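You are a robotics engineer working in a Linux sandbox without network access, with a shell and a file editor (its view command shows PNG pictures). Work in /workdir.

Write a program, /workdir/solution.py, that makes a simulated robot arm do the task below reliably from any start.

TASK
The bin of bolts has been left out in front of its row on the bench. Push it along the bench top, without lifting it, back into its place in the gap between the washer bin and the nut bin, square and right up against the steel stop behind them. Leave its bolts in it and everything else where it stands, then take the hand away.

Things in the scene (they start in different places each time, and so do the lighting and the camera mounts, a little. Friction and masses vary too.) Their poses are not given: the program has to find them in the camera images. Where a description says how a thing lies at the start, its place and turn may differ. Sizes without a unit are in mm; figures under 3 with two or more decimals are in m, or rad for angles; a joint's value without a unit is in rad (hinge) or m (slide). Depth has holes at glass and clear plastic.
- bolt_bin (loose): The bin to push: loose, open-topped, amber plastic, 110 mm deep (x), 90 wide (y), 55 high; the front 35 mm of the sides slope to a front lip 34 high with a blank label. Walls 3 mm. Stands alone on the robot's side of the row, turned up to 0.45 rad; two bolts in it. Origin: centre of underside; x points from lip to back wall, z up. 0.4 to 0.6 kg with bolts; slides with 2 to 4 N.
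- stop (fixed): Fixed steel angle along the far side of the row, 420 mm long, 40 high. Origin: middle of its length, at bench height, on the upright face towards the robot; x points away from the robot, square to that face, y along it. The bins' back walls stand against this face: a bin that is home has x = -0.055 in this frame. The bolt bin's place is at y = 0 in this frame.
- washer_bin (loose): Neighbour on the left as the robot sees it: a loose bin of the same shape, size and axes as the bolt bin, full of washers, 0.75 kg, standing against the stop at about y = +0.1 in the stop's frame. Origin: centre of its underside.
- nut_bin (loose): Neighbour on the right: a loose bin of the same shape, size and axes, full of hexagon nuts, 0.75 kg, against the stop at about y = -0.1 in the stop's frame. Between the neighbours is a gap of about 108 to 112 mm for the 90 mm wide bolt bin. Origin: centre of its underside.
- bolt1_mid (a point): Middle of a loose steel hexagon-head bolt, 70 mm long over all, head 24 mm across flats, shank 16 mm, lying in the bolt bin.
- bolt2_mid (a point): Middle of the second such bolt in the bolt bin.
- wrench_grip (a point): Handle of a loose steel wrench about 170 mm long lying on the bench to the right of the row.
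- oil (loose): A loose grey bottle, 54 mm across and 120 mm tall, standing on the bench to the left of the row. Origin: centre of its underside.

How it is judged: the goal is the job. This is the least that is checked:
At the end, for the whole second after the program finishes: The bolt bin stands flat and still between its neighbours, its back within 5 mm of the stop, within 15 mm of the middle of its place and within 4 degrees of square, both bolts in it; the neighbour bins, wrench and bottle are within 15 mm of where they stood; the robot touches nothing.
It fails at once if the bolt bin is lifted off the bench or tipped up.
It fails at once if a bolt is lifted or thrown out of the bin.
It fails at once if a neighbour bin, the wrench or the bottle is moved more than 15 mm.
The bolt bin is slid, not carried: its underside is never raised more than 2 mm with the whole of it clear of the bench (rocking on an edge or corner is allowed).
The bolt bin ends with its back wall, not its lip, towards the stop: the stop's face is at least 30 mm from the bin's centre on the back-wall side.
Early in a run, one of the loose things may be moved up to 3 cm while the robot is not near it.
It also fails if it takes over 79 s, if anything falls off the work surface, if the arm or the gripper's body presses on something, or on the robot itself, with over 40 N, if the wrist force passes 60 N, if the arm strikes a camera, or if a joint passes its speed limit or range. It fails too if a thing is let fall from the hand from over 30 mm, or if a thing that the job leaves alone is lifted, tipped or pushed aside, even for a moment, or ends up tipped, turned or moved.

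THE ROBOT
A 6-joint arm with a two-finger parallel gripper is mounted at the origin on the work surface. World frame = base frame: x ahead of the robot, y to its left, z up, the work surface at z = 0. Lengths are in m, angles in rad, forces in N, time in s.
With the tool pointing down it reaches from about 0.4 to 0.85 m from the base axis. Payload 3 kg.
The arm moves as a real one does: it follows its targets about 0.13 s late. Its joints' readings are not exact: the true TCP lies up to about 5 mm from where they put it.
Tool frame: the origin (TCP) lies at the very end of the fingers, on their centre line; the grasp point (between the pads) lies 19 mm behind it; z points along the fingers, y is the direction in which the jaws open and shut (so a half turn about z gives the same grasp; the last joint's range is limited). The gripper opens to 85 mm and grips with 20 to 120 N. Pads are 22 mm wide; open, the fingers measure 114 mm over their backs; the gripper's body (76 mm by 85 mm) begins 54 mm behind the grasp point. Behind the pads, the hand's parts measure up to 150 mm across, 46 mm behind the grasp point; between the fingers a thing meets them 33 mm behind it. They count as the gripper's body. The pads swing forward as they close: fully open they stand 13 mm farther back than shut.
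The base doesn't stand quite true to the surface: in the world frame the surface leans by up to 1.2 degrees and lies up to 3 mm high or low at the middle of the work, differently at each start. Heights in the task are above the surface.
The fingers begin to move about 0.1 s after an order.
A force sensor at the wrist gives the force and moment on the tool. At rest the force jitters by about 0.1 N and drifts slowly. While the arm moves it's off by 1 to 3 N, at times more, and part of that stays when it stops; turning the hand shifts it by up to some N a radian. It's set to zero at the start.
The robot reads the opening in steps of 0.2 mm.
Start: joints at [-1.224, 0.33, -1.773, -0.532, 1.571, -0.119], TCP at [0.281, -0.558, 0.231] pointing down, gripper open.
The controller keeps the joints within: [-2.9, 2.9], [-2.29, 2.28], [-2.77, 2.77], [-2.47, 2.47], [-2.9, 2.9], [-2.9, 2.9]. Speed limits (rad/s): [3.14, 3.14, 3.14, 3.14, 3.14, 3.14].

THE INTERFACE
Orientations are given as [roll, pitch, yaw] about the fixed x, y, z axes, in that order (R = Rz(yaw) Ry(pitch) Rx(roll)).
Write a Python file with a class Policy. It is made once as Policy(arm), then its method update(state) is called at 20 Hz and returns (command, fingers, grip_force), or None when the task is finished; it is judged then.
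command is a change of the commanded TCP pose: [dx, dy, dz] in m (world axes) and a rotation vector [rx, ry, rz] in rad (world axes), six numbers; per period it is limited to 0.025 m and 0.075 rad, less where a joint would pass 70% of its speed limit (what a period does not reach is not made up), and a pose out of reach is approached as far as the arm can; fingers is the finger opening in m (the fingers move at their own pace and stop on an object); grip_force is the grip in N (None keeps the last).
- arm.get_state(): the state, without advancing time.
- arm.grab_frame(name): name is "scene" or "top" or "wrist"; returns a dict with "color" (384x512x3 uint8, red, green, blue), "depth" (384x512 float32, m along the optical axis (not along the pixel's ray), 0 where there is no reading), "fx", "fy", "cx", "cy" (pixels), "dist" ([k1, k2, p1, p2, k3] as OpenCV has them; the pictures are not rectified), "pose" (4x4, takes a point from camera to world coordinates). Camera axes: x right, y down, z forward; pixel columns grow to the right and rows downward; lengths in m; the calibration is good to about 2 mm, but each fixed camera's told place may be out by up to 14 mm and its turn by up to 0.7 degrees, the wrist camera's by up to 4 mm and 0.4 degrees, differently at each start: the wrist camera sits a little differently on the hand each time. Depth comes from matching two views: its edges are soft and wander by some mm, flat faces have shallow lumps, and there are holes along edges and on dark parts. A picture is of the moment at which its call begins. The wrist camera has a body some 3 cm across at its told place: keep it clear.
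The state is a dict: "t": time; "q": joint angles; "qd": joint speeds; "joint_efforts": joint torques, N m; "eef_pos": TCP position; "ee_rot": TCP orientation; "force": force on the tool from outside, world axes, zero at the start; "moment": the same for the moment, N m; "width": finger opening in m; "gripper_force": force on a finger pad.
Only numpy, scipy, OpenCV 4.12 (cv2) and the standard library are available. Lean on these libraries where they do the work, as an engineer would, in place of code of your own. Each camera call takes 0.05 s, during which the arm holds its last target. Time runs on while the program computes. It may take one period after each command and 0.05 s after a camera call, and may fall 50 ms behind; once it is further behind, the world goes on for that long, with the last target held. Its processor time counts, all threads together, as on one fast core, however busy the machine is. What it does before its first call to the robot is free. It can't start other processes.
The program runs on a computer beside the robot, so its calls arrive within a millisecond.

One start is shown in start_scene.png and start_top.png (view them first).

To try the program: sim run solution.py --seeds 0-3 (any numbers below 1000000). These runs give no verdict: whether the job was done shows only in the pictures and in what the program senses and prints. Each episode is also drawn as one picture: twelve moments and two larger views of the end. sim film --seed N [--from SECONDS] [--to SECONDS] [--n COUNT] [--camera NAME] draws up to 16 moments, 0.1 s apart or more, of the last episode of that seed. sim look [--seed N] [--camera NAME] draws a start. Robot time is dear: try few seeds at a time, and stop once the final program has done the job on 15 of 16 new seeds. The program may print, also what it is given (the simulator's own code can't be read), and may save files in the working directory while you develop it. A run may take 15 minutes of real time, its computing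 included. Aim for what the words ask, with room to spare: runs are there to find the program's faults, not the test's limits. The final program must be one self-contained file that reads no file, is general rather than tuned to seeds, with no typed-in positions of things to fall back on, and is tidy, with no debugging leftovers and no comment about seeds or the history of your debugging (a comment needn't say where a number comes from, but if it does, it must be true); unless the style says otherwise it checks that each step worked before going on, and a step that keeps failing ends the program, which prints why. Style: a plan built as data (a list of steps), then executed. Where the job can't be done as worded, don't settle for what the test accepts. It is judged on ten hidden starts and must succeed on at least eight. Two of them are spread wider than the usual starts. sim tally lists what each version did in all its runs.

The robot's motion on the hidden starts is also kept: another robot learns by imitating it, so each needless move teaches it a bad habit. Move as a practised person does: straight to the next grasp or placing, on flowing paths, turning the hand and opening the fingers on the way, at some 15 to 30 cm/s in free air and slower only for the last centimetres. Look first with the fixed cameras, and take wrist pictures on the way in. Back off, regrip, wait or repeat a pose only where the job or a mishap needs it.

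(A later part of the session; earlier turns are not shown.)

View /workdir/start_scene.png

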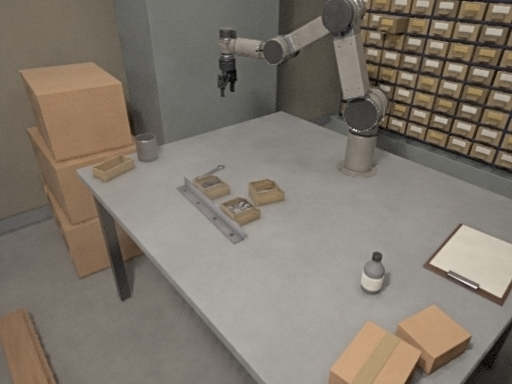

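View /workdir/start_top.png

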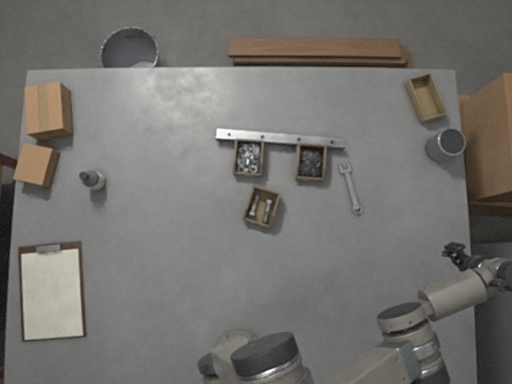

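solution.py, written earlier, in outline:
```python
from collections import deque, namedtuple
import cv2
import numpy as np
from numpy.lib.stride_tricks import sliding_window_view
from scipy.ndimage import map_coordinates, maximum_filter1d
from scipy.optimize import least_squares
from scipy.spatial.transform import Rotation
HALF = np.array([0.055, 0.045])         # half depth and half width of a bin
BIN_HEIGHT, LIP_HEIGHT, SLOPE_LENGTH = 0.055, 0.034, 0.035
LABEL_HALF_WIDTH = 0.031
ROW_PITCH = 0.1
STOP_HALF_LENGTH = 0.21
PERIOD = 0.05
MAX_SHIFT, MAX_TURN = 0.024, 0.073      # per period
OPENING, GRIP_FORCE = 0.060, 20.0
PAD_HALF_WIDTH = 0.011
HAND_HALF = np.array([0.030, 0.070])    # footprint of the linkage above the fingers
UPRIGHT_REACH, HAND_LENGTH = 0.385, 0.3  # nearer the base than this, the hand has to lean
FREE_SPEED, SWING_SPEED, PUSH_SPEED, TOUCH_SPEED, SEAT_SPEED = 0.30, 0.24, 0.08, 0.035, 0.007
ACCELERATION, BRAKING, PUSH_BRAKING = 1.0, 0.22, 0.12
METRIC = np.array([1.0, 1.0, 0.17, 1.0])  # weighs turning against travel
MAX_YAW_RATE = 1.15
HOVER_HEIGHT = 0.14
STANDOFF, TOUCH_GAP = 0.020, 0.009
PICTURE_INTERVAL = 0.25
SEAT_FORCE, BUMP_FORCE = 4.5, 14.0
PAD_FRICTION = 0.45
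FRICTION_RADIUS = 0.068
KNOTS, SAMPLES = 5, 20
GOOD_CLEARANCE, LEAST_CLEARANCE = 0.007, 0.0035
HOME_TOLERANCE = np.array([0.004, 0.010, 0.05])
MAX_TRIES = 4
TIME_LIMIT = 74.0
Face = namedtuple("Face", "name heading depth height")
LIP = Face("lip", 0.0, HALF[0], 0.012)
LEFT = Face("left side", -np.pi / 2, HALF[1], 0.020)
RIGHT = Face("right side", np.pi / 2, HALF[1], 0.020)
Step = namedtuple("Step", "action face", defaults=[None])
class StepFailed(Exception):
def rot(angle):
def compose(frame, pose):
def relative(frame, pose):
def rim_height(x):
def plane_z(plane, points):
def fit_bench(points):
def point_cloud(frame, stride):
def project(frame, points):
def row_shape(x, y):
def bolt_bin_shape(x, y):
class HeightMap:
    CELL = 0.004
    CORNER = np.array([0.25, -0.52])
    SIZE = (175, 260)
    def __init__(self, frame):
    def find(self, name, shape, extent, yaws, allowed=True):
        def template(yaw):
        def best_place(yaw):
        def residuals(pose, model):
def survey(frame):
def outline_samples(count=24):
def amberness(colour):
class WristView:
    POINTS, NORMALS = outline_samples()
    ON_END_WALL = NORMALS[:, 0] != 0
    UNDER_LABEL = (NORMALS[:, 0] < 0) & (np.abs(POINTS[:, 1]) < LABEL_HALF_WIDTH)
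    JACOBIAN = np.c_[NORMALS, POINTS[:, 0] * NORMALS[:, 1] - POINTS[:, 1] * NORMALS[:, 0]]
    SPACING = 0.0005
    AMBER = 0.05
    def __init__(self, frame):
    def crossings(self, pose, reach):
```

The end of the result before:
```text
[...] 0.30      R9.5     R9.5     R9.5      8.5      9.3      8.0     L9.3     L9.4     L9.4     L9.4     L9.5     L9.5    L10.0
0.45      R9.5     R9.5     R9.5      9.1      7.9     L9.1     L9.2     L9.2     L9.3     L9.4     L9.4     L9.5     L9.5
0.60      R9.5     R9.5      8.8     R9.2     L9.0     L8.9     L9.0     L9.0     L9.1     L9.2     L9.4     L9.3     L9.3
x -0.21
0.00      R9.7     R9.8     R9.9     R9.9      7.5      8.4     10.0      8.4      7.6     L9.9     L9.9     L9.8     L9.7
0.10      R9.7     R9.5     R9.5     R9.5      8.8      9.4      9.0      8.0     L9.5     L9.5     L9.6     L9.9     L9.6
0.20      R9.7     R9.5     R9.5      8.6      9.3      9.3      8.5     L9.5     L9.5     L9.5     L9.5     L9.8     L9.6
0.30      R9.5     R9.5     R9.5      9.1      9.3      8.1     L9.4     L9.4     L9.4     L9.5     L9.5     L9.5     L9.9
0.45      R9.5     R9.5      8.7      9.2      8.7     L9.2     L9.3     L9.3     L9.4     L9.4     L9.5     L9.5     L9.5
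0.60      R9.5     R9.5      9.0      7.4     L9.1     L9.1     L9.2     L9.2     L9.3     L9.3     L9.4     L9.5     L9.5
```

```bash
cd /workdir; cat > wrap.txt <<'E'

import pickle
_P=Policy
class _Arm:
    def __init__(s,a): s.a=a; s.fr=[]
    def get_state(s): return s.a.get_state()
    def grab_frame(s,n):
        st=s.a.get_state(); f=s.a.grab_frame(n); s.fr.append((n,st,f)); return f
class Policy(_P):
    def __init__(s,arm):
        super().__init__(_Arm(arm)); s.log=[]; s.after=None
    def extra(s):
        print('done at',s.state['t'])
        g=s.above(compose(s.scene.home,[-.01,.02,0]),.12)
        for v in s.follow(lambda:[g],.3,0,.02): yield s.drive(v)
        for i in range(4): yield s.drive(np.zeros(4))
        s.arm.grab_frame('wrist')
    def update(s,st):
        c=None
        if s.after is None:
            c=super().update(st)
            if c is None: s.after=s.extra()
            else: s.log.append((st,s.target.copy(),s.commands.gi_frame.f_locals['step'].action,s.scene.mean.copy(),relative(s.scene.home,s.scene.bolt_bin),s.strokes.clearance,plane_z(s.scene.bench,s.target)))
        if c is None:
            s.state=st; s.forces.append(st['force']); c=next(s.after,None)
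            if c is None:
                k=int(abs(s.arm.fr[0][2]['pose'][0,3])*1e7)%100000; print('log',k)
                pickle.dump((s.log,s.arm.fr),open(f'/workdir/data/r{k}.pkl','wb'))
        return c
E
cat > show.py <<'E'
from solution import *
import pickle,sys
np.set_printoptions(precision=1,suppress=True,linewidth=190)
log,fr=pickle.load(open(f'data/r{sys.argv[1]}.pkl','rb'));n=int(sys.argv[2])
for i,(st,tg,a,m,rel,cl,zb) in enumerate(log):
    if i%n and a!='seat' and log[i-6][2]!='seat': continue
    p=log[i-1][0];h=np.r_[st['eef_pos'][:2],st['ee_rot'][2],st['eef_pos'][2]]
    print('%.2f %-6s v%3.0f z%5.1f'%(st['t'],a[:6],1e3*np.linalg.norm(st['eef_pos']-p['eef_pos'])/(st['t']-p['t']),1e3*(h[3]-zb)),'lag',(tg-h)*1e3,'bin',rel*1e3,'inhand',relative(h,m[:3])*1e3,'sep %.1f'%(1e3*min(separation(m[:3],m[3:6]),separation(m[:3],m[6:9]))),'m',m[9:]*1e3,'F',st['force'])
E
cat solution.py wrap.txt > dev.py; sim run dev.py --seeds 0; python3 show.py 15117 2
```

```text
seed 0: ran (13.34 s, 0.09 s of it while the program computed)
  peaks (forces smoothed over 0.04 s; joint_speed as a share of its limit): {'wrist_N': 21.1, 'joint_speed': 0.51}
  printed:
    Pushing on the right side, then the lip.
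    The bin is home: -0.4 mm short, 2.1 mm to the left, turned 0.3 degrees.
    done at 10.9917
    log 15117
seed 0 drawn, picture: /workdir/pics/film_7_0.png
1 run
0.00 approa v-64 z233.6 lag [ 0.9  1.8  8.4 -0.3] bin [-137.7  -73.1 -249.5] inhand [-394.7  483.8  697.4] sep 20.7 m [0. 0.] F [0. 0. 0.]
0.24 approa v  1 z233.5 lag [ 5.1 11.  50.3 -1.9] bin [-137.7  -73.1 -249.5] inhand [-394.7  483.8  697.4] sep 20.7 m [0. 0.] F [ 0. -0.  0.]
0.34 approa v 57 z232.2 lag [ 12.5  24.  107.8  -3.8] bin [-137.7  -73.1 -249.5] inhand [-383.   488.8  679.4] sep 20.7 m [0. 0.] F [-1.  -0.3  0.4]
0.44 approa v144 z230.2 lag [ 17.6  35.  157.6  -5.9] bin [-137.7  -73.1 -249.5] inhand [-350.8  497.5  628.6] sep 20.7 m [0. 0.] F [-0.7 -1.   0.7]
0.54 approa v214 z226.8 lag [ 19.4  39.3 177.2  -6.7] bin [-137.7  -73.1 -249.5] inhand [-299.9  507.1  547.6] sep 20.7 m [0. 0.] F [-1.2 -0.1 -1.2]
0.64 approa v239 z222.9 lag [ 19.7  40.5 182.2  -7. ] bin [-137.7  -73.1 -249.5] inhand [-240.9  512.1  452. ] sep 20.7 m [0. 0.] F [-1.4  1.2  0.3]
0.74 approa v245 z218.9 lag [ 19.6  40.8 183.4  -7.1] bin [-137.7  -73.1 -249.5] inhand [-181.4  510.6  352.6] sep 20.7 m [0. 0.] F [-2.9 -0.5 -0.1]
0.84 approa v246 z214.8 lag [ 19.5  40.8 183.6  -7.1] bin [-137.7  -73.1 -249.5] inhand [-124.1  502.5  252.2] sep 20.7 m [0. 0.] F [-1.9 -0.6  0. ]
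0.94 approa v246 z210.6 lag [ 19.5  40.9 183.8  -7.1] bin [-137.7  -73.1 -249.5] inhand [-70.3 488.2 151.7] sep 20.7 m [0. 0.] F [-2.8 -1.2 -0.7]
1.04 approa v246 z206.5 lag [ 19.4  41.  183.8  -7.1] bin [-137.7  -73.1 -249.5] inhand [-20.5 468.5  51.1] sep 20.7 m [0. 0.] F [-2.3  0.2  0.6]
1.14 approa v246 z202.4 lag [ 19.3  41.  183.8  -7.2] bin [-137.7  -73.1 -249.5] inhand [ 24.6 444.  -49.5] sep 20.7 m [0. 0.] F [-2.7  0.   0.1]
1.24 approa v246 z198.2 lag [ 19.2  41.1 183.8  -7.2] bin [-137.7  -73.1 -249.5] inhand [  64.6  415.3 -150.1] sep 20.7 m [0. 0.] F [-3.9 -0.1 -0.2]
1.34 approa v246 z194.1 lag [ 19.2  41.1 183.8  -7.2] bin [-137.7  -73.1 -249.5] inhand [  99.1  383.4 -250.7] sep 20.7 m [0. 0.] F [-3.9 -0.5 -1.4]
1.44 approa v246 z190.0 lag [ 19.1  41.2 183.8  -7.2] bin [-137.7  -73.1 -249.5] inhand [ 127.9  349.  -351.3] sep 20.7 m [0. 0.] F [-3.8 -2.3 -0.3]
1.54 approa v247 z185.8 lag [ 19.   41.2 183.8  -7.2] bin [-137.7  -73.1 -249.5] inhand [ 151.   312.8 -452. ] sep 20.7 m [0. 0.] F [-4.3 -0.8 -0.1]
1.64 approa v246 z181.7 lag [ 18.9  41.3 183.8  -7.3] bin [-137.7  -73.1 -249.5] inhand [ 168.2  275.9 -552.6] sep 20.7 m [0. 0.] F [-3.8 -2.   1.5]
1.74 approa v245 z178.2 lag [ 18.7  41.4 183.8  -7.9] bin [-137.7  -73.1 -249.5] inhand [ 179.5  238.9 -653.2] sep 20.7 m [0. 0.] F [-4.2 -2.   0.1]
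1.84 approa v243 z176.3 lag [ 18.3  41.7 183.8 -10.2] bin [-137.7  -73.1 -249.5] inhand [ 185.1  202.9 -753.8] sep 20.7 m [0. 0.] F [-4.4 -2.6 -0.3]
1.94 approa v247 z173.5 lag [ 17.9  42.  183.8 -11.5] bin [-137.7  -73.1 -249.5] inhand [ 185.4  168.3 -854.4] sep 20.7 m [0. 0.] F [-3.5 -3.2 -0.3]
2.09 approa v218 z167.7 lag [ 14.   39.4 168.2 -11.2] bin [-152.6  -77.8 -287. ] inhand [  163.9   130.2 -1030.6] sep 32.2 m [-0.1  0.1] F [-4.9 -4.  -0.2]
2.19 approa v230 z164.1 lag [ 10.1  47.4 190.6 -12.7] bin [-152.6  -77.8 -287. ] inhand [  156.1   106.  -1117.1] sep 32.2 m [-0.1  0.1] F [-5.  -4.2 -0.3]
2.34 approa v236 z157.6 lag [  8.6  36.6 149.2 -10.6] bin [-153.4  -78.2 -286.9] inhand [  138.1    66.6 -1257.8] sep 33.0 m [0.4 0.4] F [-4.4 -3.7 -0.1]
2.44 approa v206 z154.1 lag [ 10.1  36.4 152.3 -14.2] bin [-153.4  -78.2 -286.9] inhand [  124.8    47.4 -1338.1] sep 33.0 m [0.4 0.4] F [-4.7 -3.8 -0.8]
2.59 approa v183 z147.0 lag [  5.8  20.3  85.  -22.6] bin [-137.1  -71.7 -282.5] inhand [  102.4    23.6 -1447. ] sep 19.2 m [-0.6  2.8] F [-5.  -5.   0.7]
2.69 approa v155 z138.0 lag [  4.   13.   58.3 -38.4] bin [-137.1  -71.7 -282.5] inhand [   91.6    17.  -1496.4] sep 19.2 m [-0.6  2.8] F [-4.5 -4.8  0.4]
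2.84 approa v188 z113.1 lag [  0.6   5.5  22.3 -37.1] bin [-137.2  -71.7 -284.3] inhand [   82.7    13.  -1541.4] sep 19.2 m [-0.8  2.5] F [-4.3 -5.4  0.2]
2.94 approa v191 z 95.0 lag [ -0.3   4.7  13.2 -38.9] bin [-137.2  -71.7 -284.3] inhand [   80.2    12.5 -1553.6] sep 19.2 m [-0.8  2.5] F [-3.4 -4.9 -0.2]
3.09 approa v175 z 67.9 lag [  0.7   7.2   7.1 -27.2] bin [-137.3  -71.7 -284.6] inhand [   78.6    12.3 -1561.7] sep 19.3 m [-1.   2.1] F [-4.3 -4.8 -0.1]
3.19 approa v140 z 54.3 lag [  1.4   8.2   2.8 -25.1] bin [-137.3  -71.7 -284.6] inhand [   76.     11.6 -1567. ] sep 19.3 m [-1.   2.1] F [-4.2 -6.2  0.1]
3.34 approa v122 z 35.9 lag [  3.2   5.4  -1.1 -14.7] bin [-137.2  -71.6 -284.2] inhand [   71.8     8.4 -1571.6] sep 19.2 m [-1.   1.9] F [-4.1 -6.1 -0.5]
3.44 push   v 82 z 27.6 lag [ 5.3  6.7 -1.7 -6.7] bin [-137.2  -71.6 -284.2] inhand [   69.5     6.9 -1572.2] sep 19.2 m [-1.   1.9] F [-4.5 -5.6 -0.3]
3.59 push   v 45 z 22.3 lag [ 4.   6.2 -0.8 -1.8] bin [-137.2  -71.6 -283.7] inhand [   64.4     8.1 -1570.8] sep 19.2 m [-1.   1.8] F [-4.4 -5.4 -0.2]
3.69 push   v 40 z 21.7 lag [ 4.1  7.   6.  -1.3] bin [-137.2  -71.6 -283.7] inhand [   60.7     8.7 -1570.7] sep 19.2 m [-1.   1.8] F [-4.3 -5.9 -0.1]
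3.84 push   v 42 z 22.1 lag [ 2.9  6.2 15.1 -1.9] bin [-135.9  -70.6 -279.8] inhand [   56.      9.  -1570.8] sep 18.4 m [-1.1  1.7] F [-4.1 -5.7  0. ]
3.94 push   v 38 z 22.4 lag [ 3.9  8.6 26.8 -2.2] bin [-134.3  -67.4 -273.3] inhand [   56.      9.  -1570.8] sep 18.0 m [-1.1  1.7] F [-5.6 -7.6  2.1]
4.09 push   v 46 z 21.5 lag [ 4.9  9.7 35.2 -1.4] bin [-134.4  -60.9 -259. ] inhand [   56.     10.2 -1570.8] sep 20.2 m [-1.4  1.9] F [-5.  -8.3  2.5]
4.19 push   v 60 z 21.1 lag [ 7.7 13.7 50.  -1.1] bin [-133.4  -55.8 -241.5] inhand [   56.     10.2 -1570.8] sep 20.9 m [-1.4  1.9] F [-5.  -9.   2.7]
4.34 push   v 80 z 20.7 lag [ 6.9 13.  43.5 -0.7] bin [-131.6  -45.6 -205.7] inhand [   56.     10.1 -1570.8] sep 21.8 m [-2.6  1.9] F [-5.3 -8.5  2.1]
4.44 push   v 84 z 20.6 lag [ 8.  15.4 52.4 -0.6] bin [-130.1  -38.2 -182.1] inhand [   56.     10.1 -1570.8] sep 21.8 m [-2.6  1.9] F [-4.9 -8.9  2.8]
4.59 push   v 87 z 20.5 lag [ 6.1 12.7 41.8 -0.5] bin [-128.1  -26.  -142.5] inhand [   56.     10.1 -1570.8] sep 21.4 m [-3.   1.8] F [-4.4 -8.5  2.2]
4.69 push   v 81 z 20.4 lag [ 5.8 13.  41.6 -0.5] bin [-127.   -18.7 -119.1] inhand [   56.     10.1 -1570.8] sep 20.8 m [-3.   1.8] F [-4.9 -9.3  3.1]
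4.84 push   v 70 z 20.4 lag [ 3.4  8.7 24.  -0.4] bin [-125.8   -9.3  -86.8] inhand [   56.     10.3 -1570.8] sep 19.4 m [-3.2  1.6] F [-4.5 -8.7  3. ]
4.94 push   v 53 z 20.4 lag [ 2.7  7.4 19.  -0.4] bin [-125.3   -4.2  -72.6] inhand [   56.     10.3 -1570.8] sep 18.7 m [-3.2  1.6] F [-3.9 -8.6  3.2]
5.04 swing_ v 42 z 20.5 lag [ -1.4   1.2 -14.6  -0.7] bin [-124.9    3.4  -53.6] inhand [   59.2    10.4 -1562.9] sep 12.5 m [-3.2  1.6] F [-4.3 -9.   2.4]
5.14 swing_ v  6 z 20.5 lag [ -8.6  -7.6 -82.9  -1. ] bin [-124.9    3.4  -53.6] inhand [   57.5    10.1 -1566.2] sep 12.5 m [-3.2  1.6] F [-3.8 -7.8  0.7]
5.24 swing_ v 63 z 18.9 lag [ -16.3  -12.8 -161.6    0. ] bin [-124.9    3.4  -53.6] inhand [   57.9     9.1 -1535.5] sep 12.5 m [-3.2  1.6] F [-3.1 -5.7  0.3]
5.34 swing_ v114 z 15.8 lag [ -24.2   -9.9 -259.9    2.3] bin [-125.     1.3  -60.1] inhand [   61.7     6.1 -1467.9] sep 12.8 m [-3.2  1.6] F [-3.7 -6.3 -0.4]
5.49 swing_ v 87 z 14.2 lag [ -20.9   -4.3 -234.3    3.4] bin [-125.     1.3  -60.1] inhand [   70.1     3.7 -1327.3] sep 12.8 m [-3.2  1.6] F [-3.8 -6.2  0.7]
5.59 swing_ v120 z 13.5 lag [ -24.3    3.1 -286.9    3.2] bin [-125.2    0.7  -60.8] inhand [   74.7     2.9 -1208.1] sep 13.4 m [-3.3  1.2] F [-5.1 -4.9  0.6]
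5.74 swing_ v 85 z 12.8 lag [ -17.6    8.3 -235.     3.3] bin [-125.2    0.7  -60.8] inhand [   82.4     2.7 -1041.2] sep 13.4 m [-3.3  1.2] F [-3.8 -5.   0.8]
5.84 swing_ v114 z 12.2 lag [ -17.2   18.6 -279.4    3.1] bin [-125.3    0.5  -61.7] inhand [  85.8    5.  -914. ] sep 13.8 m [-3.4  0.3] F [-4.2 -5.2 -0.4]
5.99 swing_ v 88 z 11.6 lag [  -9.8   18.4 -229.3    3.1] bin [-125.3    0.5  -61.7] inhand [  88.1    4.1 -748.8] sep 13.8 m [-3.4  0.3] F [-3.7 -3.2  0.2]
6.09 swing_ v118 z 11.8 lag [  -5.9   23.4 -263.8    2.2] bin [-125.4    0.5  -62.5] inhand [  87.1    4.3 -626.2] sep 13.8 m [-3.4 -0.6] F [-4.3 -2.8  0. ]
6.24 swing_ v 89 z 12.2 lag [  -1.2   16.7 -189.1    1.2] bin [-125.4    0.5  -62.5] inhand [  85.6    2.8 -462.2] sep 13.8 m [-3.4 -0.6] F [-5.3 -2.6  0.2]
6.34 swing_ v100 z 12.3 lag [   3.3   16.9 -195.9    0.6] bin [-125.5    0.6  -63.1] inhand [  83.8    2.4 -355.1] sep 13.8 m [-3.5 -1.4] F [-4.6 -2.3  0.3]
6.49 swing_ v 75 z 13.6 lag [   4.4    9.9 -127.8   -1. ] bin [-125.5    0.6  -63.1] inhand [  81.7    1.1 -227.1] sep 13.8 m [-3.5 -1.4] F [-4.5 -1.5  0.5]
6.59 swing_ v 63 z 13.2 lag [   5.     9.4 -124.    -1. ] bin [-125.5    0.6  -62.1] inhand [  79.1    0.9 -153.1] sep 13.6 m [-3.4 -1.8] F [-4.1 -1.4 -0.6]
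6.74 push   v 41 z 12.8 lag [  3.8   4.  -62.5  -0.7] bin [-125.5    0.6  -62.1] inhand [ 76.8   0.  -71.5] sep 13.6 m [-3.4 -1.8] F [-3.5 -1.   0.2]
6.84 push   v 31 z 12.7 lag [  7.2  -0.2 -24.   -0.6] bin [-125.5    0.7  -61.9] inhand [ 75.4  -0.4 -32.8] sep 13.6 m [-3.4 -1.9] F [-3.5 -0.7  0.2]
6.99 push   v 29 z 12.6 lag [ 6.4 -1.8 -5.5 -0.5] bin [-125.5    0.7  -61.9] inhand [ 71.4  -0.7 -14.3] sep 13.6 m [-3.4 -1.9] F [-3.2 -0.9  0.3]
7.09 push   v 34 z 12.6 lag [ 8.  -3.6 11.2 -0.6] bin [-125.5    0.7  -62. ] inhand [ 68.   -1.4 -13.1] sep 13.6 m [-3.4 -2. ] F [-3.8 -0.6  0.1]
7.24 push   v 28 z 12.6 lag [ 7.1 -5.  17.4 -0.6] bin [-122.9    2.   -44.2] inhand [66.  -1.4  0. ] sep 11.0 m [-3.4 -2. ] F [-5.3 -1.1  1.3]
7.34 push   v 42 z 12.6 lag [10.7 -5.8 17.4 -0.6] bin [-118.9    2.7  -32. ] inhand [66.1 -1.  -0.1] sep 9.3 m [-3.4 -2. ] F [-5.3 -0.5  1.6]
7.49 push   v 48 z 12.6 lag [11.  -4.3  9.4 -0.7] bin [-112.1    1.7  -18.3] inhand [66. -1.  0.] sep 9.3 m [-3.4 -2. ] F [-5.9  0.3  2.2]
7.59 push   v 68 z 12.7 lag [16.8 -4.2  8.3 -0.7] bin [-105.7    0.8  -12.1] inhand [66.1 -1.1  0.5] sep 9.8 m [-3.4 -2. ] F [-6.2 -0.3  1.9]
7.74 push   v 70 z 12.7 lag [13.9 -2.6  2.8 -0.7] bin [-94.6  -0.   -6.1] inhand [66.  -1.1  0. ] sep 9.7 m [-3.4 -2. ] F [-6.5 -0.1  2.6]
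7.84 push   v 82 z 12.6 lag [17.7 -3.   2.4 -0.8] bin [-86.3  -0.3  -6. ] inhand [66.1 -1.1 -1.5] sep 9.4 m [-3.4 -2. ] F [-6.  -0.4  3. ]
7.99 push   v 71 z 12.6 lag [13.9 -2.2  1.8 -0.7] bin [-74.6  -0.5  -3. ] inhand [66.  -1.1  0. ] sep 9.4 m [-3.4 -2. ] F [-7.  -1.   2.8]
8.09 push   v 83 z 12.5 lag [17.7 -2.7  1.9 -0.7] bin [-66.3  -0.6  -5.9] inhand [66.1 -1.1 -3.8] sep 9.1 m [-3.4 -2. ] F [-6.7 -0.2  3.5]
8.24 push   v 71 z 12.5 lag [14.  -2.   1.4 -0.7] bin [-54.6  -0.7  -0.9] inhand [66.  -1.1  0. ] sep 9.3 m [-3.4 -2. ] F [-6.5 -0.4  3.5]
8.34 push   v 83 z 12.4 lag [17.9 -1.9  7.1 -0.7] bin [-45.8  -4.5  -7.9] inhand [66.2 -1.6 -4.9] sep 6.5 m [-3.4 -1.6] F [-6.8 -0.8  3.9]
8.49 push   v 72 z 12.4 lag [13.5 -0.4  7.7 -0.6] bin [-34.1  -4.2  -0.7] inhand [66.  -1.6  0. ] sep 7.1 m [-3.4 -1.6] F [-6.6 -0.9  3.4]
8.59 push   v 78 z 12.2 lag [14.5 -0.5  1.5 -0.5] bin [-26.1  -3.3  -2.8] inhand [66.1 -1.7 -6.8] sep 7.9 m [-3.4 -1.6] F [-6.2 -1.   2.4]
8.74 push   v 55 z 12.3 lag [ 8.4 -0.3 -1.7 -0.5] bin [-16.2  -2.    5.9] inhand [66.  -1.7  0. ] sep 9.3 m [-3.4 -1.6] F [-5.8 -0.9  3. ]
8.84 push   v 49 z 12.1 lag [ 6.5 -0.2 -2.6 -0.5] bin [-10.9  -1.5  -0.4] inhand [66.1 -1.6 -5.7] sep 9.8 m [-3.3 -1.6] F [-6.  -0.8  2.3]
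8.99 seat   v 23 z 12.1 lag [ 2.5  0.  -2.5 -0.4] bin [-4.1 -0.8  2.4] inhand [68.1 -1.4 -2.5] sep 10.6 m [-3.3 -1.6] F [-5.8 -1.1  2.4]
9.04 seat   v 18 z 12.1 lag [ 1.9  0.  -2.3 -0.4] bin [-4.1 -0.8  2.4] inhand [67.2 -1.5 -2.3] sep 10.6 m [-3.3 -1.6] F [-5.7 -0.9  1.9]
9.09 seat   v 14 z 12.2 lag [ 1.6 -0.  -2.2 -0.4] bin [-4.1 -0.8  2.4] inhand [66.5 -1.5 -2.2] sep 10.6 m [-3.3 -1.6] F [-5.8 -0.9  1.5]
9.14 seat   v 10 z 12.2 lag [ 1.4  0.  -2.1 -0.4] bin [-4.1 -0.8  2.4] inhand [66.  -1.5 -2.1] sep 10.6 m [-3.3 -1.6] F [-5.4 -0.6  1.2]
9.19 seat   v  8 z 12.2 lag [ 1.3  0.  -2.  -0.4] bin [-4.1 -0.8  2.4] inhand [65.6 -1.5 -2. ] sep 10.6 m [-3.3 -1.6] F [-5.4 -1.   0.7]
9.24 seat   v  7 z 12.2 lag [ 1.3  0.  -2.  -0.3] bin [-4.1 -0.8  2.4] inhand [65.2 -1.5 -2. ] sep 10.6 m [-3.3 -1.6] F [-5.3 -0.7  0.2]
9.29 seat   v  7 z 12.2 lag [ 1.3  0.  -1.8 -0.3] bin [-4.1 -0.8  2.4] inhand [64.8 -1.5 -1.8] sep 10.6 m [-3.3 -1.6] F [-4.8 -0.8 -0.3]
9.34 seat   v  7 z 12.2 lag [ 1.3  0.1 -1.7 -0.3] bin [-4.1 -0.8  2.4] inhand [64.5 -1.5 -1.7] sep 10.6 m [-3.3 -1.6] F [-4.8 -0.7 -0.6]
9.39 seat   v  7 z 12.2 lag [ 1.3  0.  -1.7 -0.3] bin [-4.1 -0.8  2.4] inhand [64.1 -1.5 -1.7] sep 10.6 m [-3.3 -1.6] F [-5.  -0.6 -0.8]
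9.44 seat   v  7 z 12.3 lag [ 1.3  0.  -1.6 -0.4] bin [-4.1 -0.8  2.4] inhand [63.8 -1.5 -1.6] sep 10.6 m [-3.3 -1.6] F [-4.8 -0.7 -0.7]
9.49 seat   v  7 z 12.3 lag [ 1.3  0.  -1.5 -0.4] bin [-4.1 -0.8  2.4] inhand [63.4 -1.5 -1.5] sep 10.6 m [-3.3 -1.6] F [-4.8 -0.9 -1.2]
9.54 seat   v  8 z 12.3 lag [ 1.3  0.1 -1.4 -0.4] bin [-4.1 -0.8  2.4] inhand [63.  -1.4 -1.4] sep 10.6 m [-3.3 -1.6] F [-4.5 -0.8 -1.5]
9.59 seat   v  7 z 12.3 lag [ 1.3  0.  -1.2 -0.4] bin [-4.1 -0.8  2.4] inhand [62.7 -1.4 -1.2] sep 10.6 m [-3.3 -1.6] F [-4.4 -0.9 -1.1]
9.64 seat   v  7 z 12.3 lag [ 1.3  0.  -1.2 -0.4] bin [-4.1 -0.8  2.4] inhand [62.4 -1.5 -1.2] sep 10.6 m [-3.3 -1.6] F [-4.3 -1.1 -1.2]
9.69 seat   v  8 z 12.4 lag [ 1.2  0.  -1.1 -0.5] bin [-4.1 -0.8  2.4] inhand [62.  -1.5 -1.1] sep 10.6 m [-3.3 -1.6] F [-4.4 -0.7 -1.2]
9.74 seat   v  6 z 12.4 lag [ 1.3  0.  -1.1 -0.4] bin [-4.1 -0.8  2.4] inhand [61.7 -1.5 -1.1] sep 10.6 m [-3.3 -1.6] F [-9.1  0.1  0.6]
9.79 withdr v  3 z 12.2 lag [-2.5  0.4 -1.1  0. ] bin [ 0.3 -0.9  3.4] inhand [66.  -1.6  0. ] sep 10.4 m [-3.3 -1.6] F [-17.4   0.5   7.9]
9.84 withdr v  1 z 12.1 lag [-7.4  1.1 -1.1  0.8] bin [ 0.3 -0.9  3.4] inhand [66.  -1.6 -0. ] sep 10.4 m [-3.3 -1.6] F [-21.4   0.2  12.4]
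9.89 withdr v  1 z 12.0 lag [-13.3   2.   -1.1   3.8] bin [ 0.3 -0.9  3.4] inhand [65.9 -1.6 -0. ] sep 10.4 m [-3.3 -1.6] F [-21.6   0.1  12.3]
9.94 withdr v 28 z 11.2 lag [-17.7   2.9  -0.7  10. ] bin [ 0.3 -0.9  3.4] inhand [67.1 -1.4  0.3] sep 10.4 m [-3.3 -1.6] F [-1.9 -0.8  0.4]
9.99 withdr v 95 z 10.0 lag [-17.2   3.5   1.   18.6] bin [ 0.3 -0.9  3.4] inhand [71.6 -0.6  2. ] sep 10.4 m [-3.3 -1.6] F [-3.6 -0.2 -2. ]
10.04 withdr v105 z 12.0 lag [-14.4   3.8   2.   25.4] bin [ 0.3 -0.9  3.4] inhand [76.4  0.2  3.1] sep 10.4 m [-3.3 -1.6] F [-3.6 -0.3 -1.1]
10.09 withdr v126 z 16.5 lag [-9.7  3.8  3.3 30.7] bin [ 0.3 -0.9  3.4] inhand [80.8  1.   4.4] sep 10.4 m [-3.3 -1.6] F [-3.8 -0.9 -1.5]
10.19 withdr v174 z 32.8 lag [-3.5  3.5  5.1 43.3] bin [ 0.4 -0.9  4.8] inhand [84.6  1.8  6.1] sep 10.4 m [-3.4 -1.6] F [-4.2  0.1 -0.4]
10.34 withdr v156 z 59.0 lag [-2.6  3.5  5.2 33.3] bin [ 0.4 -0.9  4.8] inhand [86.   2.   6.2] sep 10.4 m [-3.4 -1.6] F [-3.3 -1.4 -0.8]
10.44 withdr v163 z 75.5 lag [-1.   3.6  5.2 37.4] bin [0.4 0.7 4.8] inhand [88.2  3.1  6.7] sep 10.1 m [-3.4 -1.7] F [-3.6 -0.   0.1]
10.59 withdr v127 z 97.5 lag [ 0.   3.7  5.2 25.7] bin [0.4 0.7 4.8] inhand [89.6  3.3  6.8] sep 10.1 m [-3.4 -1.7] F [-3.3 -0.8  0.2]
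10.69 withdr v121 z110.2 lag [-0.   3.8  5.2 24.8] bin [0.4 2.1 5.5] inhand [89.8  3.5  7.1] sep 8.3 m [-3.4 -1.9] F [-2.8 -1.3  0.9]
10.84 withdr v 84 z125.0 lag [ 0.2  3.8  5.2 14.2] bin [0.4 2.1 5.5] inhand [90.1  3.6  7.1] sep 8.3 m [-3.4 -1.9] F [-3.6 -1.3 -0.6]
10.94 confir v 75 z133.0 lag [-0.   3.8  6.4  7.9] bin [0.4 2.1 5.5] inhand [90.   3.7  8.3] sep 8.3 m [-3.4 -1.9] F [-3.2 -1.5  0.1]
```

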